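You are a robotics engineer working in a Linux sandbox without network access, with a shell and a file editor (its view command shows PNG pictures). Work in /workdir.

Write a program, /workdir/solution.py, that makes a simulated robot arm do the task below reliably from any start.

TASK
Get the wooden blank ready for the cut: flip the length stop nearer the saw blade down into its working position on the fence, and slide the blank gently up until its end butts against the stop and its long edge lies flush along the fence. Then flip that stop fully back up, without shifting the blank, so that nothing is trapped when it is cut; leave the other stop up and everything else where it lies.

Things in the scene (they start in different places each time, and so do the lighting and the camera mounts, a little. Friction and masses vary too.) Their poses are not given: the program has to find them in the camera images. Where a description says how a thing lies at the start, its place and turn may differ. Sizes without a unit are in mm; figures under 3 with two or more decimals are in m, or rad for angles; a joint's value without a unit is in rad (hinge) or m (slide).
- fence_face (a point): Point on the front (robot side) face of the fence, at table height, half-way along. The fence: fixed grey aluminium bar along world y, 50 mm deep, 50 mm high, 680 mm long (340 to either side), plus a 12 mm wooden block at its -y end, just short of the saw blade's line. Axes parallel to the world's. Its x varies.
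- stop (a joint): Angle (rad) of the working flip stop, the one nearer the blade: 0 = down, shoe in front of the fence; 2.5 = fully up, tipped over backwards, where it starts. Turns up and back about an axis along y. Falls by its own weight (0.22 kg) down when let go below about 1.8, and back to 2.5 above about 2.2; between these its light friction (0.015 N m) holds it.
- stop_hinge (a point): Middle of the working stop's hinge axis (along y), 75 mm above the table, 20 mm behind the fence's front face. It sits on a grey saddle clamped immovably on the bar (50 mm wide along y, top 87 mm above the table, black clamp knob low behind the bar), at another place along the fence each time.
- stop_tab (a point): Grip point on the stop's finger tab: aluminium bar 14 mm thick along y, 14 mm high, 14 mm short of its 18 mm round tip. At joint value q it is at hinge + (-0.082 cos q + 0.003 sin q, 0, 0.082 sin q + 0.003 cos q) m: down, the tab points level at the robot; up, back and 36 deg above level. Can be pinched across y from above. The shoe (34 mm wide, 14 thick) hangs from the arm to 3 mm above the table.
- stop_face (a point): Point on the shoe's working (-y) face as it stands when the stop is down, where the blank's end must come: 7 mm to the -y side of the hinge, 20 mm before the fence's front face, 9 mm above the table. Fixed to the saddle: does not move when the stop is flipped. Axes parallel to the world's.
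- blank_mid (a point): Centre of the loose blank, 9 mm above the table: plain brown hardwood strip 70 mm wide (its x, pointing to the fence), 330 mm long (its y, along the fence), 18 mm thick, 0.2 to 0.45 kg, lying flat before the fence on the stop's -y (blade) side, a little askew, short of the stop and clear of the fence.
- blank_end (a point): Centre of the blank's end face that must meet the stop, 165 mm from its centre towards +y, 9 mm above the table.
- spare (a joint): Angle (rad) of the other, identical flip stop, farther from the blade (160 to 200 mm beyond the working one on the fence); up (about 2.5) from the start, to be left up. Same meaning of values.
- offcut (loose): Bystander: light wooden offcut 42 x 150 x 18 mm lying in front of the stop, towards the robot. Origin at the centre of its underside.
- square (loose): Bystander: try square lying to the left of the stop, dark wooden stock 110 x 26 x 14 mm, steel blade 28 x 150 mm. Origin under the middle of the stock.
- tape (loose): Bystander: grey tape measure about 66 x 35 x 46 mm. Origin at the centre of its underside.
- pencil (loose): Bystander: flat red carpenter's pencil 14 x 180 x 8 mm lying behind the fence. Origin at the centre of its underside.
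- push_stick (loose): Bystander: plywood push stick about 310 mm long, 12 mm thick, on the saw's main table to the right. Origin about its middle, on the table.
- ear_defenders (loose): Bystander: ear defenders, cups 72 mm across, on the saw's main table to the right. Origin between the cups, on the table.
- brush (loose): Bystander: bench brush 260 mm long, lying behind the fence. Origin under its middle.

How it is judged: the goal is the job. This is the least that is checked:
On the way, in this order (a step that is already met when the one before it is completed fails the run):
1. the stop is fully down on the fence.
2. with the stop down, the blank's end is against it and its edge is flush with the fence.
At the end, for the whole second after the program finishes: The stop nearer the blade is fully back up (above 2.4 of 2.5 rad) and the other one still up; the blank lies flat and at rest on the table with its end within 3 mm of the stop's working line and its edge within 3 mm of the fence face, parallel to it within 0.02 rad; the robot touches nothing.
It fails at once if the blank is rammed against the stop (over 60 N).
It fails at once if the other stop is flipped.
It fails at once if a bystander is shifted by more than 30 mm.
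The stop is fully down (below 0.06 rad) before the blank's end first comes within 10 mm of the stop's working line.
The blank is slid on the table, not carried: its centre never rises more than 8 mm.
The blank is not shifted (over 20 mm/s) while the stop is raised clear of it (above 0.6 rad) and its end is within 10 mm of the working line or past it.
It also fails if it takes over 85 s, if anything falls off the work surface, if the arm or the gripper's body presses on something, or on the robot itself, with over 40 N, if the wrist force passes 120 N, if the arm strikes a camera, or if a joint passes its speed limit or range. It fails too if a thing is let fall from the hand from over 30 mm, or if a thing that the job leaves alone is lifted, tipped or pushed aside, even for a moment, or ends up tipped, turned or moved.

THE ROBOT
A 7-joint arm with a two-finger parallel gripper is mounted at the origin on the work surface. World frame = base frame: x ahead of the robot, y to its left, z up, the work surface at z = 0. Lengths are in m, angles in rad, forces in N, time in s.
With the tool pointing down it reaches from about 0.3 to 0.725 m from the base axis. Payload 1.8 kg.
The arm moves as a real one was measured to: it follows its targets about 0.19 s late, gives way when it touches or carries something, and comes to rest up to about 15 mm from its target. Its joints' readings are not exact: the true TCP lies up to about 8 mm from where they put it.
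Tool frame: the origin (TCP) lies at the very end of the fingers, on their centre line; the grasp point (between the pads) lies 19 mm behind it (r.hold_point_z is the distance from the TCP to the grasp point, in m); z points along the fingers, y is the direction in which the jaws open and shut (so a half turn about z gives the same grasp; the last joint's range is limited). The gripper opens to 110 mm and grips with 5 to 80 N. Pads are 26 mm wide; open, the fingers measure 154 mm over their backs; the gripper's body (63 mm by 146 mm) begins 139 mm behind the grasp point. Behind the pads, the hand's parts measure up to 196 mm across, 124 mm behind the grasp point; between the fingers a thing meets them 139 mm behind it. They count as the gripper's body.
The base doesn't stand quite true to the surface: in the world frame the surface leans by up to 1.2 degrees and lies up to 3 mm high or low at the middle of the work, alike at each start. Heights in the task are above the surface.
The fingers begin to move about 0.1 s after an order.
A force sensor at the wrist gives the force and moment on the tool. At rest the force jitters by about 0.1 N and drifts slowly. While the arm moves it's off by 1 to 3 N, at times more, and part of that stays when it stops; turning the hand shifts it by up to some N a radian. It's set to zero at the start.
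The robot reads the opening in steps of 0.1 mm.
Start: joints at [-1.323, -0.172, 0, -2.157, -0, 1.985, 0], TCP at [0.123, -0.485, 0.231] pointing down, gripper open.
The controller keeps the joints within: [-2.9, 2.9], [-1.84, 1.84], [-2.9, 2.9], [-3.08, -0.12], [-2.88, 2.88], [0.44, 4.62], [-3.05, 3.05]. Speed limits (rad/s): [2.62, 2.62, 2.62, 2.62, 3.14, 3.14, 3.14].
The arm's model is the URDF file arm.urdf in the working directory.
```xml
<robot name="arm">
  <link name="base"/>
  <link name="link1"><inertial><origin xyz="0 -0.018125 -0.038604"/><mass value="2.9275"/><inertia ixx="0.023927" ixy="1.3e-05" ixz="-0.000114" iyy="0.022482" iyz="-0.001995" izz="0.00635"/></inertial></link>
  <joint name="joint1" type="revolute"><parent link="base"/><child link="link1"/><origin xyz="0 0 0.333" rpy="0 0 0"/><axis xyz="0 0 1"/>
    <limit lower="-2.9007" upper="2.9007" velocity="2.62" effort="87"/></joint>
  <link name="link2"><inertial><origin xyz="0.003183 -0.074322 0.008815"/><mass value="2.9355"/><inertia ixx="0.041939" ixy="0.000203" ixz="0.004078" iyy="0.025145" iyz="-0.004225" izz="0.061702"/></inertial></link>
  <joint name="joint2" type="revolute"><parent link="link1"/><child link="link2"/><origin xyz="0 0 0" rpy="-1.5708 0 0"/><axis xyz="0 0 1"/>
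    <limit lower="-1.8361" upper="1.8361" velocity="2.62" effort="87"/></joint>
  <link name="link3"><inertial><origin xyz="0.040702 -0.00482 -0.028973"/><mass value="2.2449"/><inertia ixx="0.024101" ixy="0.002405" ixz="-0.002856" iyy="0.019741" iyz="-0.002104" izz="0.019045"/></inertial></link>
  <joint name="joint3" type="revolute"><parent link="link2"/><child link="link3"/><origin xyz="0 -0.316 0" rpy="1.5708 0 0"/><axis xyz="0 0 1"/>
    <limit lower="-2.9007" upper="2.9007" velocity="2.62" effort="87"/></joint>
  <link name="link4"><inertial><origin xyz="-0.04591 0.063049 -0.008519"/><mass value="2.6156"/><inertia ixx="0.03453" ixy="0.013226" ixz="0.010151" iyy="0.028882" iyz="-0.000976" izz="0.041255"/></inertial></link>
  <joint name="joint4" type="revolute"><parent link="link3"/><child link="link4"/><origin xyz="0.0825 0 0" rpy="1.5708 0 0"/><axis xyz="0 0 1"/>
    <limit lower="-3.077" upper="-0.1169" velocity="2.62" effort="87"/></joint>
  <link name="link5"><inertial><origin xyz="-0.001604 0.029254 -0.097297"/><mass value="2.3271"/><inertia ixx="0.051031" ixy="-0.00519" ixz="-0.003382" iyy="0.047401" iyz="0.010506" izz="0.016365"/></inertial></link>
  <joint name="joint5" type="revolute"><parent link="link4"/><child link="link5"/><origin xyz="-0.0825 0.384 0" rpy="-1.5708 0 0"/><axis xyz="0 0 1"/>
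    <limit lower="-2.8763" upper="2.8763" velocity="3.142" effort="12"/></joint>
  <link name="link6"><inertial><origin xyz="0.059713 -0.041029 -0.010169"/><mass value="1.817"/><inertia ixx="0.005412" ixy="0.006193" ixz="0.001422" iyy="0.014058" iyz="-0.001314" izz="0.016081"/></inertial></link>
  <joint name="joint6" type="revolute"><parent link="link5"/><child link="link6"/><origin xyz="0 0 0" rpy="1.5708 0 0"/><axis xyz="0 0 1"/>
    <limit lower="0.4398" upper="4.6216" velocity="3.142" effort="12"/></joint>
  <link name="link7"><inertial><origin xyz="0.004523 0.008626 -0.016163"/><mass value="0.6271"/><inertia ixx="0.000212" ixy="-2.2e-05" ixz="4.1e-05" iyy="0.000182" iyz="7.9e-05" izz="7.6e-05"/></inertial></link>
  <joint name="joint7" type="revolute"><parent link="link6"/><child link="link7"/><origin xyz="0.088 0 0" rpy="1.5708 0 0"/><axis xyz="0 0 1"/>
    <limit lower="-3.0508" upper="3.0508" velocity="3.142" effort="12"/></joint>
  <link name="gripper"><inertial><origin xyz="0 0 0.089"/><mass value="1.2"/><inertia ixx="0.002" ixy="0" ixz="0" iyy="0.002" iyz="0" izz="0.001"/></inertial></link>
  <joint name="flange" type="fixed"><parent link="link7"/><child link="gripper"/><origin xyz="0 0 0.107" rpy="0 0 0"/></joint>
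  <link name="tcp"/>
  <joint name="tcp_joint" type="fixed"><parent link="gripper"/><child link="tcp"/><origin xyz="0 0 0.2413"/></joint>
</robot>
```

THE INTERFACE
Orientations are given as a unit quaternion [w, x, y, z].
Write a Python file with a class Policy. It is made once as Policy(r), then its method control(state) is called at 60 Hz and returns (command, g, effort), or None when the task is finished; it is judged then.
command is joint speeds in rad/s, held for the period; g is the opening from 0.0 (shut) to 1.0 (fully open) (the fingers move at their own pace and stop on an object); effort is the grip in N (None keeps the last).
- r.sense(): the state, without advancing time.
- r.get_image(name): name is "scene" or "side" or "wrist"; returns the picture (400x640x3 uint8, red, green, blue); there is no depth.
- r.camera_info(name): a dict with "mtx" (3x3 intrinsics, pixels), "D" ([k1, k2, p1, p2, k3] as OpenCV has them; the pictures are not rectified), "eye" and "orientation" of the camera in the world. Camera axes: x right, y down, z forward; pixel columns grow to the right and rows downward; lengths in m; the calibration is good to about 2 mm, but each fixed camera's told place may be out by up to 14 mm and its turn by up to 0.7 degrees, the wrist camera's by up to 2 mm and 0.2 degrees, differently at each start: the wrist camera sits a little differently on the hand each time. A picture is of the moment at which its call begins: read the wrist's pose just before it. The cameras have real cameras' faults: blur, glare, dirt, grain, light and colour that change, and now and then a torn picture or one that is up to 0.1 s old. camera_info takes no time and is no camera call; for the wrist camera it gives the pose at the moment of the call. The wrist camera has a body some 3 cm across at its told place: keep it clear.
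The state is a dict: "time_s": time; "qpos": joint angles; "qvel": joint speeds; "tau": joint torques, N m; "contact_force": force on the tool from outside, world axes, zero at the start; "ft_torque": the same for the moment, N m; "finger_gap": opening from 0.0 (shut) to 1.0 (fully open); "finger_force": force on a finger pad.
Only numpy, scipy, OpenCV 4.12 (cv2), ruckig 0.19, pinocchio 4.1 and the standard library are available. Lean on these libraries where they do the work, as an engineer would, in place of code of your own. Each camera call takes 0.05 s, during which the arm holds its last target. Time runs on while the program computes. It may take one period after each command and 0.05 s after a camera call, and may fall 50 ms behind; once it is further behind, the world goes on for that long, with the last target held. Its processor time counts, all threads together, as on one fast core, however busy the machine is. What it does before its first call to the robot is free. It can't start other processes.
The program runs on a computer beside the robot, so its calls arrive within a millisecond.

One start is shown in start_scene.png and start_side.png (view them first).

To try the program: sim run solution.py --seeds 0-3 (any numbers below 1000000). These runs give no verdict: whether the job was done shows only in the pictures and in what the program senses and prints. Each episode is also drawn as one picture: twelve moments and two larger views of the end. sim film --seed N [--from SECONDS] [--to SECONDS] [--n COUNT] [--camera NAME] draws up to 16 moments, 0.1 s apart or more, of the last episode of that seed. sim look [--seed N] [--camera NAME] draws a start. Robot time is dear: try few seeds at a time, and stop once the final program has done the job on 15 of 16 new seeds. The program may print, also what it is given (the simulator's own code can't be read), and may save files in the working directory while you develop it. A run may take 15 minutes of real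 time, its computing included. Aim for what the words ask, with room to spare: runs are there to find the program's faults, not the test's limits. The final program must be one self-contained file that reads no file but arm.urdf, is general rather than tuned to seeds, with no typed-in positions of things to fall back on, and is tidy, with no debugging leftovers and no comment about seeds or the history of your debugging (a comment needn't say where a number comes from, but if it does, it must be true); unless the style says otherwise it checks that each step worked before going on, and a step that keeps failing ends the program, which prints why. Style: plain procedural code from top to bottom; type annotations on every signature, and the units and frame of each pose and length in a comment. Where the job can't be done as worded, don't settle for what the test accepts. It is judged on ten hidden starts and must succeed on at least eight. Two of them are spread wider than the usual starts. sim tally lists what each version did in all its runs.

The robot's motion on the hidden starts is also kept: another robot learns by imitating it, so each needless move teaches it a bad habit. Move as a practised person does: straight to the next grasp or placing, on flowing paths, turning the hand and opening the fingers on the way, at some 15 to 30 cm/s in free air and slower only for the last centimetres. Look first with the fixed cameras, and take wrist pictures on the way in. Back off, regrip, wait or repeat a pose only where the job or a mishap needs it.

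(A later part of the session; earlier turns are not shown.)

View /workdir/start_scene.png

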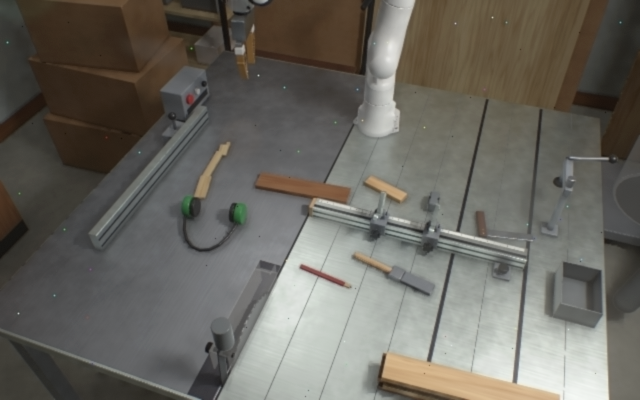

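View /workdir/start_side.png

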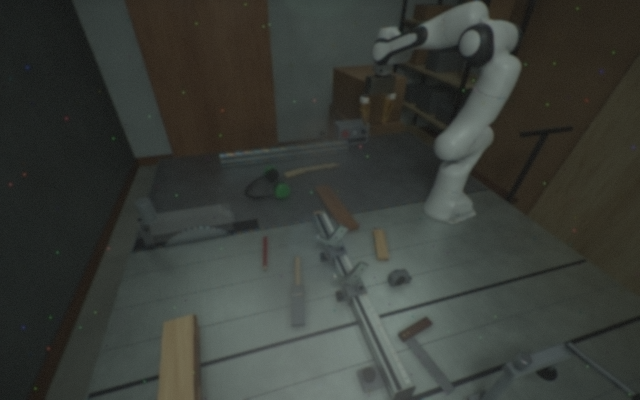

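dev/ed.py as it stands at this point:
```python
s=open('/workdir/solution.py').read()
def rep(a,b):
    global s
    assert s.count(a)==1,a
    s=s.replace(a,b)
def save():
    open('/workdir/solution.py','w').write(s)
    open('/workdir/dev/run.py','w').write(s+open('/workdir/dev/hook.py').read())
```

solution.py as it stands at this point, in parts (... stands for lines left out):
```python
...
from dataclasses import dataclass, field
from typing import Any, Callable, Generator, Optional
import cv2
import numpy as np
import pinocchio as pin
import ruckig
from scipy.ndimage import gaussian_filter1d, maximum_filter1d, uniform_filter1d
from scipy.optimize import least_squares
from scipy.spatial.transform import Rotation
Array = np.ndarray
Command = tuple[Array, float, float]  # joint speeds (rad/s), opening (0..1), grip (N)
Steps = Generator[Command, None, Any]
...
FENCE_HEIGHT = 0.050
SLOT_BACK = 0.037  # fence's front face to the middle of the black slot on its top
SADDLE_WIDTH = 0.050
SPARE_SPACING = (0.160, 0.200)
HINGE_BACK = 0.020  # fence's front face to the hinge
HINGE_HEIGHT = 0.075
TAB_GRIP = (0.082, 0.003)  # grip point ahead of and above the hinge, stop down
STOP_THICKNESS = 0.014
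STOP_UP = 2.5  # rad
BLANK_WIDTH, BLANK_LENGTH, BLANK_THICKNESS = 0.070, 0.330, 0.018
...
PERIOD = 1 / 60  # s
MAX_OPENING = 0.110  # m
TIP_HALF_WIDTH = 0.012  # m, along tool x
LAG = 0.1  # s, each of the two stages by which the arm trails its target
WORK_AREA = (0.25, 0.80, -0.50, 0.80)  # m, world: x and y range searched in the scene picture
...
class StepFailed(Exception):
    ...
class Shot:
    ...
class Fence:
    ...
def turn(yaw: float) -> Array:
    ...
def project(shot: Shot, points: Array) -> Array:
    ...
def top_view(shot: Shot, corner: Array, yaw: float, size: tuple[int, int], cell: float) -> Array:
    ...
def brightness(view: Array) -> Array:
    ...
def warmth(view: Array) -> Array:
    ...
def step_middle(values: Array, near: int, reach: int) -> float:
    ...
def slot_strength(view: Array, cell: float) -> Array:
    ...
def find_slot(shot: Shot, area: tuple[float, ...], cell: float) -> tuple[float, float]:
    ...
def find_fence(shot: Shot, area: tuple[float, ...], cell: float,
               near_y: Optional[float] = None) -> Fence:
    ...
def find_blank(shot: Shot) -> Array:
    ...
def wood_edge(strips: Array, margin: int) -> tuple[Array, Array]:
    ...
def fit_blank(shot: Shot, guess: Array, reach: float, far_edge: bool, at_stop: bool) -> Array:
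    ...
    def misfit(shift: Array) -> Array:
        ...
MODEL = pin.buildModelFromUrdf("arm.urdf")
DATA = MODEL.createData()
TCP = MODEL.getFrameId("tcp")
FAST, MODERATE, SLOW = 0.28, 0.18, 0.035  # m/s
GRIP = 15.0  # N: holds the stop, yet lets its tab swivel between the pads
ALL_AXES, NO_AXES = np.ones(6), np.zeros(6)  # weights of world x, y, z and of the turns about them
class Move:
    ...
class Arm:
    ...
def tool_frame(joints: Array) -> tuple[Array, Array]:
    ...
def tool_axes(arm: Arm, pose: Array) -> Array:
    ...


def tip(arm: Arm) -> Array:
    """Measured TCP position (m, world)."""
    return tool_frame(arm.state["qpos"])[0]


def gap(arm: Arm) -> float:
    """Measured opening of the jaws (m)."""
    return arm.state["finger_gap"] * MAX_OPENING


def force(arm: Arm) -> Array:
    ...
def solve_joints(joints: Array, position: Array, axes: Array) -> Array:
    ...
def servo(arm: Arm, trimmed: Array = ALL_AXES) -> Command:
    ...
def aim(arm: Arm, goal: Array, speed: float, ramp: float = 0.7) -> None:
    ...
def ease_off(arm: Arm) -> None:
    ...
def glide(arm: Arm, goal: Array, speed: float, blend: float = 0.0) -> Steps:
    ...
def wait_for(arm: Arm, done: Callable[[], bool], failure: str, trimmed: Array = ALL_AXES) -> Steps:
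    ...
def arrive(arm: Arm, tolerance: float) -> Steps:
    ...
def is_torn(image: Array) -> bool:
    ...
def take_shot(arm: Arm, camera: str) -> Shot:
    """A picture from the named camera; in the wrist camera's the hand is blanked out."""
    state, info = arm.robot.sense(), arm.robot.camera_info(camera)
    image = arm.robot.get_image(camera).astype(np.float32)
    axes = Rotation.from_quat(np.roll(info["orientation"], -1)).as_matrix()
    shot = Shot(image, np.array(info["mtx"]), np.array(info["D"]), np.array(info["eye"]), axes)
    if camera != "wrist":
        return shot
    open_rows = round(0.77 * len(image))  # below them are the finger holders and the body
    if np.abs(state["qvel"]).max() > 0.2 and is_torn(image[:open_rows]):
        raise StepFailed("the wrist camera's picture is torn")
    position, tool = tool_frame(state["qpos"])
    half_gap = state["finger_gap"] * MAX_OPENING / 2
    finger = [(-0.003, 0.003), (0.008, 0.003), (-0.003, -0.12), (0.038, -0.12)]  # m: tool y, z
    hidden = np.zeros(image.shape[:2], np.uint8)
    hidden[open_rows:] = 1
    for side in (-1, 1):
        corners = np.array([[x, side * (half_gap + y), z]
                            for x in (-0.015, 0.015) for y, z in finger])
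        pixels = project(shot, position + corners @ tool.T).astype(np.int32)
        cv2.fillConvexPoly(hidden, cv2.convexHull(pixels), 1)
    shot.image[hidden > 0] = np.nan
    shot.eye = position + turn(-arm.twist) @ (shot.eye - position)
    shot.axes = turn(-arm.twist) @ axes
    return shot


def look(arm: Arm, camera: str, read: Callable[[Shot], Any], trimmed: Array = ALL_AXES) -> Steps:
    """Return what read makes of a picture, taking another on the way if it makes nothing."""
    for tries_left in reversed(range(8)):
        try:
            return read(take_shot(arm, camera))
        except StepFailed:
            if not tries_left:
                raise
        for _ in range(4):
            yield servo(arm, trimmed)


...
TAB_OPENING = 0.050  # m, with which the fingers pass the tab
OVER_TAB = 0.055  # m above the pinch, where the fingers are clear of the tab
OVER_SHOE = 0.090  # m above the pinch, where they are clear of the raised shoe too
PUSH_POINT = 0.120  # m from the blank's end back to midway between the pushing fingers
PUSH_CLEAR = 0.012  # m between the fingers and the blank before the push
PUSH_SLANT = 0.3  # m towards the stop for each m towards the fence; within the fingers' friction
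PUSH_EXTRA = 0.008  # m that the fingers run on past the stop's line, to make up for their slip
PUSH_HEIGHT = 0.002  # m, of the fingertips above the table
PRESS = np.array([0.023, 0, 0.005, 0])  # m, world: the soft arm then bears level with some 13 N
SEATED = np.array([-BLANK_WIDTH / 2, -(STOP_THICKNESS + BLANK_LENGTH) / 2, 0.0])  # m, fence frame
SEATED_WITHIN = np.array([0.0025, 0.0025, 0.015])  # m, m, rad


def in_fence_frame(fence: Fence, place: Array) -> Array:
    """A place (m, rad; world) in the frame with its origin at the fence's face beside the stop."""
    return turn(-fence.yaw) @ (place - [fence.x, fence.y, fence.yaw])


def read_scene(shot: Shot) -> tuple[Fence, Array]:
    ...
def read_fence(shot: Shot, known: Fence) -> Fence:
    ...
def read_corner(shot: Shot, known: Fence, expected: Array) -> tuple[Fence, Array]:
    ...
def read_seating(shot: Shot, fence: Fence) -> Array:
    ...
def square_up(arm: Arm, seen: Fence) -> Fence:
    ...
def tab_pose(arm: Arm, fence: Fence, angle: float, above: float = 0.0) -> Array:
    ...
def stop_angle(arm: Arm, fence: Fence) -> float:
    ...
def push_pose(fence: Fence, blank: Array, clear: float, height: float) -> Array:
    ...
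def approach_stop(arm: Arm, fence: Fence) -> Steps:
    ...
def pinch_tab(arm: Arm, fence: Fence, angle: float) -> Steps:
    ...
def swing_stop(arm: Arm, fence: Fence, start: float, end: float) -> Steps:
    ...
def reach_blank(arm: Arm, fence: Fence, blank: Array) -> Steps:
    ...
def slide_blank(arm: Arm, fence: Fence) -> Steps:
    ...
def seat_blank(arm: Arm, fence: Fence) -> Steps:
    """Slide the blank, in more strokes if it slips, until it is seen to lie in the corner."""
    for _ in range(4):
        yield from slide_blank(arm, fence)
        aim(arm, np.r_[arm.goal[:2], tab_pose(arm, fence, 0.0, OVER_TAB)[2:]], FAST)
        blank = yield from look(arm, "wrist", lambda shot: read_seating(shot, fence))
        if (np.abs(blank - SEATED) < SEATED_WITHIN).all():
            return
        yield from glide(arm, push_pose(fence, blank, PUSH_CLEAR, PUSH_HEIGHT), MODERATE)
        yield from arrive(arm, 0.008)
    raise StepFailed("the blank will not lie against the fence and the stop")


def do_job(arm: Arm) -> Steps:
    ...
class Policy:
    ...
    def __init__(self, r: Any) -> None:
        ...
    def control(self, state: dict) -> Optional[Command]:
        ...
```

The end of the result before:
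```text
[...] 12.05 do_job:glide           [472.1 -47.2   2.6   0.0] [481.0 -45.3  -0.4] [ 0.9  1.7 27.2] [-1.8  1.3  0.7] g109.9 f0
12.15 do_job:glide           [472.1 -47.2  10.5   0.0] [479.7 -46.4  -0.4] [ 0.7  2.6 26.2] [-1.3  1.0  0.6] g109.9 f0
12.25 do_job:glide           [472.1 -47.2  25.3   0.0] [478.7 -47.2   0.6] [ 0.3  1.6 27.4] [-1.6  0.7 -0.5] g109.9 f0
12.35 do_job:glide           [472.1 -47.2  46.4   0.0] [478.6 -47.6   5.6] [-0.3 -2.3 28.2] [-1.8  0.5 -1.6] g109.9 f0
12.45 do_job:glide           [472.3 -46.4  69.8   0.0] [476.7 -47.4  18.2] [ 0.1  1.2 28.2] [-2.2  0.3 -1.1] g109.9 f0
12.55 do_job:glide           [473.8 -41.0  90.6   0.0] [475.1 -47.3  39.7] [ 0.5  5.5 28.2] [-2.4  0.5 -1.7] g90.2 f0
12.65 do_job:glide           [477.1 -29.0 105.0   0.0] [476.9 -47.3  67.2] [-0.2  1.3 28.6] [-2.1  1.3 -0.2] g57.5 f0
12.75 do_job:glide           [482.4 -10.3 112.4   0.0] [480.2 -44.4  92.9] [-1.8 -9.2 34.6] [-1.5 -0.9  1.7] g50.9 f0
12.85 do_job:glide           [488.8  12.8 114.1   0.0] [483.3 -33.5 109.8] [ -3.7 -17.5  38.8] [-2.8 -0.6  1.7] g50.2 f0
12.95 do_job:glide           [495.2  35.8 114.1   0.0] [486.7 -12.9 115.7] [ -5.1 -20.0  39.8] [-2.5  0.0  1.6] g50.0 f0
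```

```bash
cd /workdir/dev; python3 - <<'E'
import ed
from ed import rep,save
rep('''    for _ in range(4):
        yield from slide_blank(arm, fence)
''','''    before = np.full(3, np.inf)  # m, rad; fence frame: the blank's place after the last stroke
    for _ in range(4):
        yield from slide_blank(arm, fence)
''')
rep('''        blank = yield from look(arm, "wrist", lambda shot: read_seating(shot, fence))
        if (np.abs(blank - SEATED) < SEATED_WITHIN).all():
            return
''','''        for _ in range(2):  # a picture may be stale, so doubt takes a second one
            blank = yield from look(arm, "wrist", lambda shot: read_seating(shot, fence))
            # A blank that a further stroke leaves where it was gets the camera's error allowed.
            allowed = SEATED_WITHIN + CAMERA_ERROR * (abs(blank[1] - before[1]) < 0.001)
            if (np.abs(blank - SEATED) < allowed).all():
                return
        before = blank
''')
rep("SEATED_WITHIN = np.array([0.0025, 0.0025, 0.015])  # m, m, rad\n","SEATED_WITHIN = np.array([0.0025, 0.0028, 0.015])  # m, m, rad\nCAMERA_ERROR = np.array([0.002, 0.002, 0.0])  # m, m, rad\n")
rep('''    if np.abs(state["qvel"]).max() > 0.2 and is_torn''','''    if tip_speed(state) > 0.06 and is_torn''')
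rep('''def gap(arm''','''def tip_speed(state: dict) -> float:
    """Measured speed of the TCP (m/s)."""
    jacobian = pin.computeFrameJacobian(MODEL, DATA, np.array(state["qpos"]), TCP)
    return float(np.linalg.norm(jacobian[:3] @ state["qvel"]))


def gap(arm''')
save()
E
cd ..; awk 'length>100' solution.py; cat solution.py
```

```text
"""Flip the saw's length stop down, slide the blank into the corner, flip the stop back up.

Units: m, rad, N, s. Frames: "world" is the robot's base frame (x ahead, y left, z up);
"tool" has its origin at the fingertips (TCP), z along the fingers, y along the jaws' travel.
A "pose" is [x, y, z, yaw] of the TCP in the world, with the fingers pointing down. At yaw 0 the
jaws travel along the fence and the wrist camera is on the side away from the robot.
A blank's "place" is [x, y, yaw] of its centre.
"""
from dataclasses import dataclass, field
from typing import Any, Callable, Generator, Optional

import cv2
import numpy as np
import pinocchio as pin
import ruckig
from scipy.ndimage import gaussian_filter1d, maximum_filter1d, uniform_filter1d
from scipy.optimize import least_squares
from scipy.spatial.transform import Rotation

Array = np.ndarray
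Command = tuple[Array, float, float]  # joint speeds (rad/s), opening (0..1), grip (N)
Steps = Generator[Command, None, Any]

# Sizes of the things (m); heights are above the table.
FENCE_HEIGHT = 0.050
SLOT_BACK = 0.037  # fence's front face to the middle of the black slot on its top
SADDLE_WIDTH = 0.050
SPARE_SPACING = (0.160, 0.200)
HINGE_BACK = 0.020  # fence's front face to the hinge
HINGE_HEIGHT = 0.075
TAB_GRIP = (0.082, 0.003)  # grip point ahead of and above the hinge, stop down
STOP_THICKNESS = 0.014
STOP_UP = 2.5  # rad
BLANK_WIDTH, BLANK_LENGTH, BLANK_THICKNESS = 0.070, 0.330, 0.018

# The robot.
PERIOD = 1 / 60  # s
MAX_OPENING = 0.110  # m
TIP_HALF_WIDTH = 0.012  # m, along tool x
LAG = 0.1  # s, each of the two stages by which the arm trails its target
WORK_AREA = (0.25, 0.80, -0.50, 0.80)  # m, world: x and y range searched in the scene picture

cv2.setNumThreads(1)


class StepFailed(Exception):
    """A step did not work; the text says why."""


# ---------------------------------------------------------------- seeing

@dataclass
class Shot:
    """One picture and the camera that took it."""
    image: Array  # float RGB; NaN where the hand hides the scene
    mtx: Array
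    dist: Array
    eye: Array  # m, world
    axes: Array  # camera axes in the world, as columns


@dataclass
class Fence:
    """Where the fence and the working stop are, as one picture shows them."""
    x: float  # m, world: the fence's front face beside the stop
    y: float  # m, world: the stop's middle plane
    yaw: float  # rad about world z: how far the fence seems turned from world y


def turn(yaw: float) -> Array:
    """Rotation by yaw (rad) about z."""
    return pin.exp3(np.array([0.0, 0.0, yaw]))


def project(shot: Shot, points: Array) -> Array:
    """Pixels (n x 2) of points (n x 3; m, world)."""
    local = (points - shot.eye) @ shot.axes
    return cv2.projectPoints(local, np.zeros(3), np.zeros(3), shot.mtx, shot.dist)[0][:, 0]


def top_view(shot: Shot, corner: Array, yaw: float, size: tuple[int, int], cell: float) -> Array:
    """The picture laid flat on a level grid: rows along x and columns along y, turned by yaw.

    corner is the first cell (m, world), size is (rows, columns), cell the pitch (m).
    """
    grid = turn(yaw) * cell
    to_ray = shot.axes.T @ np.column_stack([grid[:, 1], grid[:, 0], corner - shot.eye])
    u, v = cv2.initUndistortRectifyMap(shot.mtx, shot.dist, np.linalg.inv(to_ray), np.eye(3),
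                                       size[::-1], cv2.CV_32FC1)
    return cv2.remap(shot.image, u, v, cv2.INTER_LINEAR, borderValue=(np.nan,) * 3)


def brightness(view: Array) -> Array:
    """Log brightness, whose differences do not depend on the strength of the light."""
    return np.log((view[..., 0] + view[..., 1] + view[..., 2]) / 3 + 4)


def warmth(view: Array) -> Array:
    """Log of red over blue: high on wood, even on all that is grey."""
    return np.log((view[..., 0] + 4) / (view[..., 2] + 4))


def step_middle(values: Array, near: int, reach: int) -> float:
    """Index at which values rise within reach cells of near; blur does not shift it."""
    first = max(near - reach, 0)
    rise = np.nan_to_num(np.diff(values[first:near + reach + 1]))
    weight = (rise - 0.25 * rise.max()).clip(0)
    return first + 0.5 + weight @ np.arange(len(rise)) / weight.sum() if weight.any() else near


def slot_strength(view: Array, cell: float) -> Array:
    """How much each cell of a top view (pitch cell, m) looks like the fence's black slot."""
    light = cv2.sepFilter2D(brightness(view), -1, np.ones(1), np.ones(3) / 3)
    near, far = round(0.009 / cell), round(0.020 / cell)
    before = np.minimum(np.roll(light, near, 0), np.roll(light, far, 0))
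    return np.minimum(before, np.roll(light, -near, 0)) - light


def find_slot(shot: Shot, area: tuple[float, ...], cell: float) -> tuple[float, float]:
    """The slot within area (x0, x1, y0, y1; m, world): its x at y0 (m) and its yaw (rad)."""
    x0, x1, y0, y1 = area
    rows, columns = round((x1 - x0) / cell), round((y1 - y0) / cell)
    view = top_view(shot, np.array([x0, y0, FENCE_HEIGHT]), 0.0, (rows, columns), cell)
    strength = np.nan_to_num(slot_strength(view, cell)).clip(0, 1).astype(np.float32)
    strength[:round(0.020 / cell)] = 0
    slopes = np.linspace(-0.06, 0.06, 25)
    votes = np.array([
        cv2.warpAffine(strength, np.array([[1, 0, 0], [-slope, 1, slope * columns / 2]]),
                       (columns, rows)).sum(1) for slope in slopes])
    best, row = np.unravel_index(votes.argmax(), votes.shape)
    if votes[best, row] * cell < 0.015:
        raise StepFailed("the fence's slot is not in the picture")
    rr, cc = np.indices(strength.shape)
    on_line = np.abs(rr - row - slopes[best] * (cc - columns / 2)) * cell < 0.006
    slope, first_row = np.polyfit(cc[on_line], rr[on_line], 1, w=strength[on_line])
    return x0 + first_row * cell, -float(np.arctan(slope))


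def find_fence(shot: Shot, area: tuple[float, ...], cell: float,
               near_y: Optional[float] = None) -> Fence:
    """Fence and working stop within area (x0, x1, y0, y1; m, world), on a grid of pitch cell (m).

    A saddle shows as a gap in the slot. The working one is the gap close to near_y (m, world)
    or, without that, the one with the spare's gap beyond it.
    """
    slot_x, yaw = find_slot(shot, area, cell)
    half, columns = round(0.025 / cell), round((area[3] - area[2]) / cell)
    start = np.array([slot_x, area[2], FENCE_HEIGHT])
    view = top_view(shot, start - turn(yaw)[:, 0] * half * cell, yaw, (2 * half + 1, columns), cell)
    ys = area[2] + cell * np.arange(columns)
    light = brightness(view)[half - 1:half + 2].mean(0)
    strength = slot_strength(view, cell)[half].clip(0, 1)
    edge = round(SADDLE_WIDTH / 2 / cell)
    beside = uniform_filter1d(np.nan_to_num(strength), edge // 2)
    inside = uniform_filter1d(np.nan_to_num(strength, nan=1.0), 2 * edge)
    reach = round(1.3 * edge)
    gap = (np.roll(beside, reach) + np.roll(beside, -reach)) / 2 - inside
    rise = np.nan_to_num(gaussian_filter1d(light, 0.002 / cell, order=1)) * 0.005 / cell
    sides = np.roll(rise, edge) - np.roll(rise, -edge)
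    score = gap + sides / 2
    if near_y is None:
        low, high = (round(d / cell) for d in SPARE_SPACING)
        spare = np.roll(maximum_filter1d(score, high - low + 5), -(low + high) // 2)
        score = np.minimum(score, spare)
    else:
        score[np.abs(ys - near_y) > 0.06] = 0
    column = int(score.argmax())
    if score[column] < 0.08:
        raise StepFailed("the stop's saddle is not in the picture")
    # The saddle stands proud of the fence: only a side that the camera faces is seen true.
    along_slot = view[half - 2:half + 3].mean((0, 2))
    by_low = step_middle(along_slot, column - edge, edge // 3) + edge
    by_high = step_middle(-along_slot, column + edge, edge // 3) - edge
    aside = np.clip((shot.eye[1] - ys[column]) / SADDLE_WIDTH, -0.5, 0.5)
    middle = (0.5 - aside) * by_low + (0.5 + aside) * by_high
    face = start + turn(yaw) @ [-SLOT_BACK, middle * cell, 0]
    return Fence(face[0], face[1], yaw)


def find_blank(shot: Shot) -> Array:
    """Rough place of the blank, [x, y, yaw] of its centre (m, rad; world), by colour and size."""
    cell = 0.005  # m
    x0, x1, y0, y1 = WORK_AREA
    size = (round((x1 - x0) / cell), round((y1 - y0) / cell))
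    warm = warmth(top_view(shot, np.array([x0, y0, BLANK_THICKNESS]), 0.0, size, cell))
    wood = np.nan_to_num(warm - np.nanmedian(warm)).clip(0, 0.4) / 0.4
    across, along = np.mgrid[-24:25, -42:43] * cell
    best, place = 0.0, np.zeros(3)
    for yaw in np.linspace(-0.3, 0.3, 13):
        c, s = np.cos(yaw), np.sin(yaw)
        outside = np.maximum(np.abs(c * across + s * along) - BLANK_WIDTH / 2,
                             np.abs(c * along - s * across) - BLANK_LENGTH / 2)
        body, rim = outside <= 0, (outside > 0) & (outside < 0.02)
        match = cv2.filter2D(wood, -1, body / body.sum() - rim / rim.sum(),
                             borderType=cv2.BORDER_CONSTANT)
        _, peak, _, (column, row) = cv2.minMaxLoc(match)
        if peak > best:
            best, place = peak, np.array([x0 + row * cell, y0 + column * cell, yaw])
    if best < 0.4:
        raise StepFailed("the blank is not in the picture")
    return place


def wood_edge(strips: Array, margin: int) -> tuple[Array, Array]:
    """Where the rows of a top view on a 1 mm grid run into the wood near column margin.

    Returns, for each band of rows in which an edge shows, the band's distance from the middle
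    row and the edge's distance past column margin (both in m).
    """
    count = len(strips) // 10
    bands = strips[:count * 10, :2 * margin].reshape(count, 10, -1, 3).mean(1)
    rise = np.nan_to_num(gaussian_filter1d(warmth(bands), 1.5, order=1, mode="nearest", truncate=3))
    column = rise[:, 1:-1].argmax(1) + 1
    before, peak, after = (rise[np.arange(count), column + step] for step in (-1, 0, 1))
    seen = (peak > max(0.02, 0.4 * peak.max())) & (before > 0) & (after > 0)
    middles = 10 * np.arange(count) + 5 - len(strips) / 2
    edges = []
    for band, near in zip(bands[seen], column[seen]):
        red, _, blue = band.T
        grey = np.nanmin((red / (blue + 1))[max(near - 6, 0):near])
        edges.append(step_middle(red - grey * blue, near, 6))
    return middles[seen] * 1e-3, (np.array(edges) - margin) * 1e-3


def fit_blank(shot: Shot, guess: Array, reach: float, far_edge: bool, at_stop: bool) -> Array:
    """Refine guess, [x, y, yaw] of the blank's centre (m, rad; world), on the blank's outline.

    The end facing the stop, the edge facing the robot and, if far_edge, the one facing the fence
    are sought within reach (m). Unless the blank is at_stop, a hidden end is taken from guess.
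    """
    margin = round(reach * 1e3) + 5
    half = np.array([BLANK_WIDTH, BLANK_LENGTH, 0]) / 2
    corner = np.r_[guess[:2], 0] - turn(guess[2]) @ (half + [margin * 1e-3, margin * 1e-3, 0])
    size = tuple(round(2e3 * h) + 2 * margin + 1 for h in half[:2])
    eye = turn(-guess[2]) @ (shot.eye - np.r_[guess[:2], 0])  # m, blank's frame
    top, foot = (top_view(shot, corner + [0, 0, z], guess[2], size, 1e-3)
                 for z in (BLANK_THICKNESS, 0.0))
    # A side that faces the camera shows too, so its outline lies on the table.
    inner = slice(margin, -margin)
    near_at, near = wood_edge((foot if eye[0] < -half[0] else top).swapaxes(0, 1)[inner], margin)
    far_at, far = wood_edge((foot if eye[0] > half[0] else top).swapaxes(0, 1)[inner, ::-1], margin)
    end_at, end = wood_edge((foot if eye[1] > half[1] else top)[inner, ::-1], margin)
    if at_stop:
        end_at, end = end_at[end_at < 0], end[end_at < 0]  # the shoe mirrors the other half
    elif len(end) < 2:
        end_at, end = np.zeros(2), np.zeros(2)
    side_at, side = (np.r_[near_at, far_at], np.r_[near, -far]) if far_edge else (near_at, near)
    if len(side) < 5 or len(end) < 2:
        raise StepFailed("the blank's outline is not in the picture")

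    def misfit(shift: Array) -> Array:
        """Distances (m) of the seen edges from the blank moved by [dx, dy, dyaw] in its frame."""
        return np.r_[side - shift[0] + shift[2] * side_at, end + shift[1] + shift[2] * end_at]

    first = np.array([np.median(side), -np.median(end), 0.0])
    shift = least_squares(misfit, first, loss="soft_l1", f_scale=0.001, x_scale=[1, 1, 10]).x
    return guess + turn(guess[2]) @ shift


# ---------------------------------------------------------------- the arm

MODEL = pin.buildModelFromUrdf("arm.urdf")
DATA = MODEL.createData()
TCP = MODEL.getFrameId("tcp")

FAST, MODERATE, SLOW = 0.28, 0.18, 0.035  # m/s
GRIP = 15.0  # N: holds the stop, yet lets its tab swivel between the pads
ALL_AXES, NO_AXES = np.ones(6), np.zeros(6)  # weights of world x, y, z and of the turns about them


@dataclass
class Move:
    """A straight move from rest to rest. Moves overlap in time, which rounds their corners."""
    shift: Array  # m, rad; world: change of pose
    profile: ruckig.Trajectory  # share of the shift that is done, against time
    time: float = 0.0  # s


@dataclass
class Arm:
    """What the program knows of the robot and has ordered it to do."""
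    robot: Any
    state: dict
    joints: Array  # rad: the joint targets sent so far
    pose: Array  # m, rad; world: the planned pose now
    goal: Array  # m, rad; world: the planned pose once all moves are done
    trail: Array  # 2 x 4: the planned pose after each stage of lag
    clock: float  # s: when trail was last advanced
    moves: list[Move] = field(default_factory=list)
    trim: Array = field(default_factory=lambda: np.zeros(6))  # m, rad; world: offsets the sag
    pull: Array = field(default_factory=lambda: np.zeros(6))  # m, rad; world: stiffens the arm
    twist: float = 0.0  # rad about world z: the hand's yaw as read less its true yaw
    opening: float = MAX_OPENING  # m


def tool_frame(joints: Array) -> tuple[Array, Array]:
    """TCP position (m) and tool axes in the world for the given joint angles (rad)."""
    pin.framesForwardKinematics(MODEL, DATA, joints)
    return DATA.oMf[TCP].translation.copy(), DATA.oMf[TCP].rotation.copy()


def tool_axes(arm: Arm, pose: Array) -> Array:
    """The tool's axes in the world, as the joints will read them, at pose (m, rad; world)."""
    return turn(pose[3] + arm.twist) @ np.diag([1.0, -1.0, -1.0])


def tip(arm: Arm) -> Array:
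    """Measured TCP position (m, world)."""
    return tool_frame(arm.state["qpos"])[0]


def tip_speed(state: dict) -> float:
    """Measured speed of the TCP (m/s)."""
    jacobian = pin.computeFrameJacobian(MODEL, DATA, np.array(state["qpos"]), TCP)
    return float(np.linalg.norm(jacobian[:3] @ state["qvel"]))


def gap(arm: Arm) -> float:
    """Measured opening of the jaws (m)."""
    return arm.state["finger_gap"] * MAX_OPENING


def force(arm: Arm) -> Array:
    """Measured force on the tool (N, world axes)."""
    return np.array(arm.state["contact_force"])


def solve_joints(joints: Array, position: Array, axes: Array) -> Array:
< truncated lines 329-393 >
...m: Arm, goal: Array, speed: float, blend: float = 0.0) -> Steps:
    """Head for goal (m, rad; world) at speed (m/s); hand over, moving, blend (m) short of it."""
    aim(arm, goal, speed)
    while arm.moves and np.linalg.norm((goal - arm.pose)[:3]) >= blend:
        yield servo(arm)


def wait_for(arm: Arm, done: Callable[[], bool], failure: str, trimmed: Array = ALL_AXES) -> Steps:
    """Carry on with the plan until done() holds; give up after 3 s."""
    deadline = arm.state["time_s"] + 3.0
    while not done():
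        if arm.state["time_s"] > deadline:
            raise StepFailed(failure)
        yield servo(arm, trimmed)


def arrive(arm: Arm, tolerance: float) -> Steps:
    """Carry on with the plan until the TCP is within tolerance (m) of its goal."""
    yield from wait_for(arm, lambda: np.linalg.norm(tip(arm) - arm.goal[:3]) < tolerance,
                        "the hand did not reach its place")


def is_torn(image: Array) -> bool:
    """Whether a picture is pieced from two moments, which leaves a seam one row wide."""
    steps = np.abs(np.diff(cv2.blur(image[..., 1], (7, 1)), axis=0)).mean(1)
    return bool((steps[1:-1] > 1.7 * np.maximum(steps[:-2], steps[2:])).any())


def take_shot(arm: Arm, camera: str) -> Shot:
    """A picture from the named camera; in the wrist camera's the hand is blanked out."""
    state, info = arm.robot.sense(), arm.robot.camera_info(camera)
    image = arm.robot.get_image(camera).astype(np.float32)
    axes = Rotation.from_quat(np.roll(info["orientation"], -1)).as_matrix()
    shot = Shot(image, np.array(info["mtx"]), np.array(info["D"]), np.array(info["eye"]), axes)
    if camera != "wrist":
        return shot
    open_rows = round(0.77 * len(image))  # below them are the finger holders and the body
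    if tip_speed(state) > 0.06 and is_torn(image[:open_rows]):
        raise StepFailed("the wrist camera's picture is torn")
    position, tool = tool_frame(state["qpos"])
    half_gap = state["finger_gap"] * MAX_OPENING / 2
    finger = [(-0.003, 0.003), (0.008, 0.003), (-0.003, -0.12), (0.038, -0.12)]  # m: tool y, z
    hidden = np.zeros(image.shape[:2], np.uint8)
    hidden[open_rows:] = 1
    for side in (-1, 1):
        corners = np.array([[x, side * (half_gap + y), z]
                            for x in (-0.015, 0.015) for y, z in finger])
        pixels = project(shot, position + corners @ tool.T).astype(np.int32)
        cv2.fillConvexPoly(hidden, cv2.convexHull(pixels), 1)
    shot.image[hidden > 0] = np.nan
    shot.eye = position + turn(-arm.twist) @ (shot.eye - position)
    shot.axes = turn(-arm.twist) @ axes
    return shot


def look(arm: Arm, camera: str, read: Callable[[Shot], Any], trimmed: Array = ALL_AXES) -> Steps:
    """Return what read makes of a picture, taking another on the way if it makes nothing."""
    for tries_left in reversed(range(8)):
        try:
            return read(take_shot(arm, camera))
        except StepFailed:
            if not tries_left:
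                raise
        for _ in range(4):
            yield servo(arm, trimmed)


# ---------------------------------------------------------------- the job

TAB_OPENING = 0.050  # m, with which the fingers pass the tab
OVER_TAB = 0.055  # m above the pinch, where the fingers are clear of the tab
OVER_SHOE = 0.090  # m above the pinch, where they are clear of the raised shoe too
PUSH_POINT = 0.120  # m from the blank's end back to midway between the pushing fingers
PUSH_CLEAR = 0.012  # m between the fingers and the blank before the push
PUSH_SLANT = 0.3  # m towards the stop for each m towards the fence; within the fingers' friction
PUSH_EXTRA = 0.008  # m that the fingers run on past the stop's line, to make up for their slip
PUSH_HEIGHT = 0.002  # m, of the fingertips above the table
PRESS = np.array([0.023, 0, 0.005, 0])  # m, world: the soft arm then bears level with some 13 N
SEATED = np.array([-BLANK_WIDTH / 2, -(STOP_THICKNESS + BLANK_LENGTH) / 2, 0.0])  # m, fence frame
SEATED_WITHIN = np.array([0.0025, 0.0028, 0.015])  # m, m, rad
CAMERA_ERROR = np.array([0.002, 0.002, 0.0])  # m, m, rad


def in_fence_frame(fence: Fence, place: Array) -> Array:
    """A place (m, rad; world) in the frame with its origin at the fence's face beside the stop."""
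    return turn(-fence.yaw) @ (place - [fence.x, fence.y, fence.yaw])


def read_scene(shot: Shot) -> tuple[Fence, Array]:
    """The fence (world) and the blank's place (m, rad; fence frame) in the scene picture."""
    fence = find_fence(shot, WORK_AREA, 0.002)
    place = find_blank(shot)
    for reach in (0.03, 0.015):
        place = fit_blank(shot, place, reach, far_edge=False, at_stop=False)
    blank = in_fence_frame(fence, place)
    if not (-0.2 < blank[0] < 0 and -0.4 < blank[1] < SEATED[1]):
        raise StepFailed("the blank is not seen before the fence, short of the stop")
    return fence, blank


def read_fence(shot: Shot, known: Fence) -> Fence:
    """The fence (world) in a wrist picture, sought around where it is known to be."""
    area = (known.x - 0.04, known.x + 0.10, known.y - 0.16, known.y + 0.12)
    return find_fence(shot, area, 0.001, known.y)


def read_corner(shot: Shot, known: Fence, expected: Array) -> tuple[Fence, Array]:
    """The fence (world) and the blank's place (m, rad; fence frame) in a wrist picture."""
    fence = read_fence(shot, known)
    place = turn(fence.yaw) @ expected + [fence.x, fence.y, fence.yaw]
    for reach in (0.035, 0.01):
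        place = fit_blank(shot, place, reach, far_edge=True, at_stop=False)
    return fence, in_fence_frame(fence, place)


def read_seating(shot: Shot, fence: Fence) -> Array:
    """The blank's place (m, rad; fence frame) in a wrist picture taken from beside it."""
    place = SEATED + [fence.x, fence.y - 0.03, 0]  # keeps the search off the mirroring stop
    for reach in (0.035, 0.008):
        place = fit_blank(shot, place, reach, far_edge=False, at_stop=True)
    return in_fence_frame(fence, place)


def square_up(arm: Arm, seen: Fence) -> Fence:
    """The fence lies along world y: put its seeming turn down to the hand, and undo it."""
    arm.twist += seen.yaw
    pivot = tip(arm)
    x, y, _ = pivot + turn(-seen.yaw) @ ([seen.x, seen.y, 0] - pivot)
    return Fence(x, y, 0.0)


def tab_pose(arm: Arm, fence: Fence, angle: float, above: float = 0.0) -> Array:
    """The pose (world) that pinches the tab with the stop at angle (rad), raised by above (m)."""
    ahead, up = TAB_GRIP
    c, s = np.cos(angle), np.sin(angle)
    height = HINGE_HEIGHT + ahead * s + up * c - arm.robot.hold_point_z
    return np.array([fence.x + HINGE_BACK - ahead * c + up * s, fence.y, height + above, 0])


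def stop_angle(arm: Arm, fence: Fence) -> float:
    """The stop's angle (rad) as told by the place of the hand that holds its tab."""
    x, _, z = tip(arm) - [fence.x + HINGE_BACK, 0, HINGE_HEIGHT - arm.robot.hold_point_z]
    return float(np.arctan2(z, -x) - np.arctan2(TAB_GRIP[1], TAB_GRIP[0]))


def push_pose(fence: Fence, blank: Array, clear: float, height: float) -> Array:
    """The pose (world) at height (m) with both fingertips clear (m) of the blank's near edge."""
    offset = [-BLANK_WIDTH / 2 - TIP_HALF_WIDTH - clear,
              BLANK_LENGTH / 2 - PUSH_POINT - PUSH_SLANT * clear, 0]
    x, y, _ = blank + [fence.x, fence.y, 0] + turn(blank[2]) @ offset
    return np.array([x, y, height, blank[2]])


def approach_stop(arm: Arm, fence: Fence) -> Steps:
    """Fly in over the raised tab, measuring on the way; returns the fence (world)."""
    yield from glide(arm, tab_pose(arm, fence, STOP_UP, OVER_SHOE), FAST, 0.06)
    for count in range(8):
        seen = yield from look(arm, "wrist", lambda shot: read_fence(shot, fence))
        seen = square_up(arm, seen)
        agreed = count > 0 and np.hypot(seen.x - fence.x, seen.y - fence.y) < 0.008
        fence = seen
        if agreed:
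            return fence
        aim(arm, tab_pose(arm, fence, STOP_UP, OVER_SHOE), MODERATE)
        for _ in range(12):
            yield servo(arm)
    raise StepFailed("the wrist pictures do not agree on where the stop is")


def pinch_tab(arm: Arm, fence: Fence, angle: float) -> Steps:
    """Come down on the tab of the stop standing at angle (rad) and pinch it.

    Returns the fence (world), measured anew after a miss, and the force reading (N) before it.
    """
    for _ in range(3):
        aim(arm, tab_pose(arm, fence, angle), MODERATE)
        yield from wait_for(arm, lambda: abs(tip(arm)[1] - fence.y) < 0.008,
                            "the hand did not get over the tab")
        arm.opening = TAB_OPENING
        yield from arrive(arm, 0.007)
        unloaded = force(arm)
        arm.opening = 0.0
        yield from wait_for(arm, lambda: gap(arm) < 0.004 or (
            gap(arm) < STOP_THICKNESS + 0.004 and arm.state["finger_force"] > GRIP / 2),
            "the fingers did not close on the tab", NO_AXES)
        if gap(arm) > STOP_THICKNESS - 0.005:
            return fence, unloaded
        arm.opening = MAX_OPENING
        yield from glide(arm, tab_pose(arm, fence, angle, OVER_SHOE), MODERATE)
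        seen = yield from look(arm, "wrist", lambda shot: read_fence(shot, fence))
        fence = square_up(arm, seen)
    raise StepFailed("the fingers keep missing the tab")


def swing_stop(arm: Arm, fence: Fence, start: float, end: float) -> Steps:
    """From above its tab, lead the stop from angle start to its end of travel (rad) and let go."""
    fence, unloaded = yield from pinch_tab(arm, fence, start)
    sense = np.sign(end - start)
    angle, rate = start, 0.0  # rad, rad/s
    give = np.zeros(4)  # m, world: how far the path has yielded to the stop's true circle
    while sense * (angle - end) < 0.45:
        if gap(arm) < STOP_THICKNESS - 0.005:
            raise StepFailed("the tab slipped from the fingers")
        now, load = stop_angle(arm, fence), force(arm) - unloaded
        onward = sense * np.array([np.sin(now), 0, np.cos(now)])
        if sense * (now - end) > -0.2 and -load @ onward > 6.0:
            break
        give[:3] += 0.001 * PERIOD * (load - onward * (load @ onward))
        rate = min(rate + 8.0 * PERIOD, 1.8, 0.45 + 3.5 * max(sense * (end - angle) + 0.08, 0.0))
        angle += sense * rate * PERIOD
        arm.goal = tab_pose(arm, fence, angle) + give
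        yield servo(arm, NO_AXES)
    if sense * (stop_angle(arm, fence) - end) < -0.2:
        raise StepFailed(f"the stop stuck at {stop_angle(arm, fence):.2f} rad")
    arm.opening = TAB_OPENING
    ease_off(arm)
    aim(arm, tab_pose(arm, fence, end, OVER_TAB), FAST)
    yield from wait_for(arm, lambda: gap(arm) > STOP_THICKNESS + 0.002,
                        "the fingers did not open", NO_AXES)


def reach_blank(arm: Arm, fence: Fence, blank: Array) -> Steps:
    """Open the fingers and bring them down beside the blank's near edge."""
    yield from glide(arm, push_pose(fence, blank, PUSH_CLEAR, 0.085), FAST, 0.15)
    arm.opening = MAX_OPENING
    yield from glide(arm, arm.goal, FAST, 0.06)
    aim(arm, push_pose(fence, blank, PUSH_CLEAR, PUSH_HEIGHT), MODERATE)
    yield from wait_for(arm, lambda: tip(arm)[2] < BLANK_THICKNESS,
                        "the fingers came down on something beside the blank")


def slide_blank(arm: Arm, fence: Fence) -> Steps:
    """Push the blank to the fence and, pressing it there, draw it along until it meets the stop.

    The fingers slip on the wood long before they could ram the stop.
    """
    seat = push_pose(fence, SEATED, 0.0, PUSH_HEIGHT)
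    unloaded = force(arm)
    flush = seat.copy()
    flush[1] = arm.goal[1] + PUSH_SLANT * (seat[0] - arm.goal[0])
    yield from glide(arm, flush, 0.08, 0.006)
    aim(arm, flush + PRESS, 0.12)
    yield from wait_for(arm, lambda: (unloaded - force(arm))[0] > 6.0,
                        "the blank did not come up against the fence", NO_AXES)

    aim(arm, seat + PRESS, 0.10)
    yield from wait_for(arm, lambda: abs(seat[1] - arm.pose[1]) < 0.008,
                        "the blank does not slide", NO_AXES)
    aim(arm, seat + PRESS + [0, 0.05, 0, 0], SLOW)
    yield from wait_for(arm, lambda: tip(arm)[1] > seat[1] + PUSH_EXTRA or not arm.moves,
                        "the blank does not slide", NO_AXES)

    ease_off(arm)
    aim(arm, arm.goal - [PUSH_CLEAR, 0, 0, 0], MODERATE)
    yield from wait_for(arm, lambda: (unloaded - force(arm))[0] < 3.0,
                        "the fingers did not come off the blank", NO_AXES)


def seat_blank(arm: Arm, fence: Fence) -> Steps:
    """Slide the blank, in more strokes if it slips, until it is seen to lie in the corner."""
    before = np.full(3, np.inf)  # m, rad; fence frame: the blank's place after the last stroke
    for _ in range(4):
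        yield from slide_blank(arm, fence)
        aim(arm, np.r_[arm.goal[:2], tab_pose(arm, fence, 0.0, OVER_TAB)[2:]], FAST)
        for _ in range(2):  # a picture may be stale, so doubt takes a second one
            blank = yield from look(arm, "wrist", lambda shot: read_seating(shot, fence))
            # A blank that a further stroke leaves where it was gets the camera's error allowed.
            allowed = SEATED_WITHIN + CAMERA_ERROR * (abs(blank[1] - before[1]) < 0.001)
            if (np.abs(blank - SEATED) < allowed).all():
                return
        before = blank
        yield from glide(arm, push_pose(fence, blank, PUSH_CLEAR, PUSH_HEIGHT), MODERATE)
        yield from arrive(arm, 0.008)
    raise StepFailed("the blank will not lie against the fence and the stop")


def do_job(arm: Arm) -> Steps:
    """The whole job, step by step."""
    fence, blank = yield from look(arm, "scene", read_scene)

    fence = yield from approach_stop(arm, fence)
    yield from swing_stop(arm, fence, STOP_UP, 0.0)
    seen, blank = yield from look(arm, "wrist", lambda shot: read_corner(shot, fence, blank))
    fence = square_up(arm, seen)
    yield from glide(arm, arm.goal, FAST, 0.025)

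    yield from reach_blank(arm, fence, blank)
    yield from seat_blank(arm, fence)
    yield from glide(arm, arm.goal, FAST, 0.07)

    arm.opening = TAB_OPENING
    yield from glide(arm, tab_pose(arm, fence, 0.0, OVER_TAB), FAST, 0.02)
    yield from swing_stop(arm, fence, 0.0, STOP_UP)
    yield from arrive(arm, 0.010)


class Policy:
    """Runs do_job, one command per period."""

    def __init__(self, r: Any) -> None:
        state = r.sense()
        joints = np.array(state["qpos"])
        position, axes = tool_frame(joints)
        pose = np.r_[position, np.arctan2(axes[1, 0], axes[0, 0])]  # m, rad; world
        self.arm = Arm(r, state, joints, pose, pose.copy(), np.array([pose, pose]), state["time_s"])
        self.steps = do_job(self.arm)

    def control(self, state: dict) -> Optional[Command]:
        self.arm.state = state
        try:
            return next(self.steps, None)
        except StepFailed as failure:
            print(f"Stopped: {failure}.")
            return None
```

```bash
cd /workdir/dev; python3 - <<'E'
import ed
from ed import rep,save
rep("read: Callable[[Shot], Any], trimmed: Array = ALL_AXES) -> Steps","read: Callable[[Shot], Any]) -> Steps")
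rep('''        for _ in range(4):
            yield servo(arm, trimmed)''','''        for _ in range(4):
            yield servo(arm)''')
rep("# m, world: the soft arm then bears level with some 13 N","# m, world: plan past the contact, for about 15 N")
rep("high on wood, even on all that is grey","high on wood, and alike on everything grey")
rep("    gap = (np.roll(beside","    covered = (np.roll(beside")
rep("score = gap + sides","score = covered + sides")
rep('''A blank's "place" is [x, y, yaw] of its centre.
''','''A blank's "place" is [x, y, yaw] of its centre. The "fence frame" has the fence's axes and its
origin on the table, on the fence's front face, in the working stop's middle plane.

The steps are generators that yield one command per period; do_job runs them in order.
''')
rep('''"""A place (m, rad; world) in the frame with its origin at the fence's face beside the stop."""''','''"""A place (m, rad; world) expressed in the fence frame."""''')
rep('''"""The fence (world) and the blank's place (m, rad; fence frame) in a wrist picture."""''','''"""The fence (world) and the blank's place, near expected (m, rad; fence frame), from above."""''')
rep('''"""The pose (world) at height (m) with both fingertips clear (m) of the blank's near edge."""''','''"""The pose (world) at height (m) with both fingertips clear (m) of the blank's near edge.

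    blank is its place (m, rad; fence frame).
    """''')
rep('''"""Open the fingers and bring them down beside the blank's near edge."""''','''"""Open the fingers and bring them down beside the blank (m, rad; fence frame)."""''')
rep("    trail: Array  # 2 x 4: the","    trail: Array  # m, rad; world: the")
save()
open('inj.py','w').write('''
_as=approach_stop
def approach_stop(arm,fence):
    f=yield from _as(arm,fence);return Fence(f.x+.036,f.y,0.)
_sl=slide_blank;_n=[0]
def slide_blank(arm,fence):
    _n[0]+=1;print('stroke',_n[0])
    yield from _sl(arm,Fence(fence.x,fence.y-.03*(_n[0]==1),0.))
_ss=swing_stop
''')
E
cd ..; cat dev/run.py dev/inj.py > dev/run3.py; sim run dev/run3.py --seeds 10
cat > dev/cup.py <<'E'
exec(open('/workdir/dev/off.py').read().split('o=[]')[0])
o=[]
for sh in S:
    F,b=read_scene(sh)
    v=top_view(sh,np.array([F.x,F.y,.036])+turn(F.yaw)@[-.3,-.6,0],F.yaw,(300,300),.002)
    g=np.nan_to_num(np.log((v[...,1]+4)/(v[...,0]+4)));r,c=np.nonzero(cv2.erode((g-np.median(g)>.35).astype(np.uint8),np.ones((3,3))))
    if len(r)<50: continue
    P=np.c_[r*.002-.3,c*.002-.6]
    o.append(round(1e3*np.linalg.norm(np.maximum(np.c_[P[:,0],b[1]-.165-P[:,1]],0),axis=1).min()))
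print(sorted(o))
E
python3 dev/cup.py
```

```text
seed 10: ran (22.25 s)
  peaks (forces smoothed over 0.04 s; joint_speed as a share of its limit): {'wrist_N': 20.79, 'joint_speed': 0.24}
  printed:
    0.00 read_scene [array([0.5095, 0.1152, 0.012 ]), array([-0.0671, -0.2467,  0.0124])] twist 0.0000
    2.85 torn
    2.97 read_fence [0.5049 0.0936 0.0269] twist 0.0000
    3.22 read_fence [0.5085 0.0963 0.0208] twist 0.0269
    5.45 read_fence [ 0.5074  0.0957 -0.0073] twist 0.0477
    8.68 read_corner [array([ 0.5044,  0.0961, -0.0109]), array([-0.0642, -0.2485,  0.0454])] twist 0.0404
    stroke 1
    13.17 read_seating [-0.0349 -0.1858  0.0054] twist 0.0295
    13.17 read_seating [-0.035  -0.1858  0.0049] twist 0.0295
    stroke 2
    16.02 read_seating [-0.0346 -0.1737  0.006 ] twist 0.0295
    key 19274
seed 10 drawn, picture: /workdir/pics/film_25_10.png
1 run
[26, 30, 34, 38, 44, 56, 57, 58, 59, 62, 63, 68, 70, 73, 76, 77, 80, 84, 88, 101, 104, 108, 110, 110, 111, 119, 126, 128, 131, 132, 134, 140, 145, 150, 160]
```

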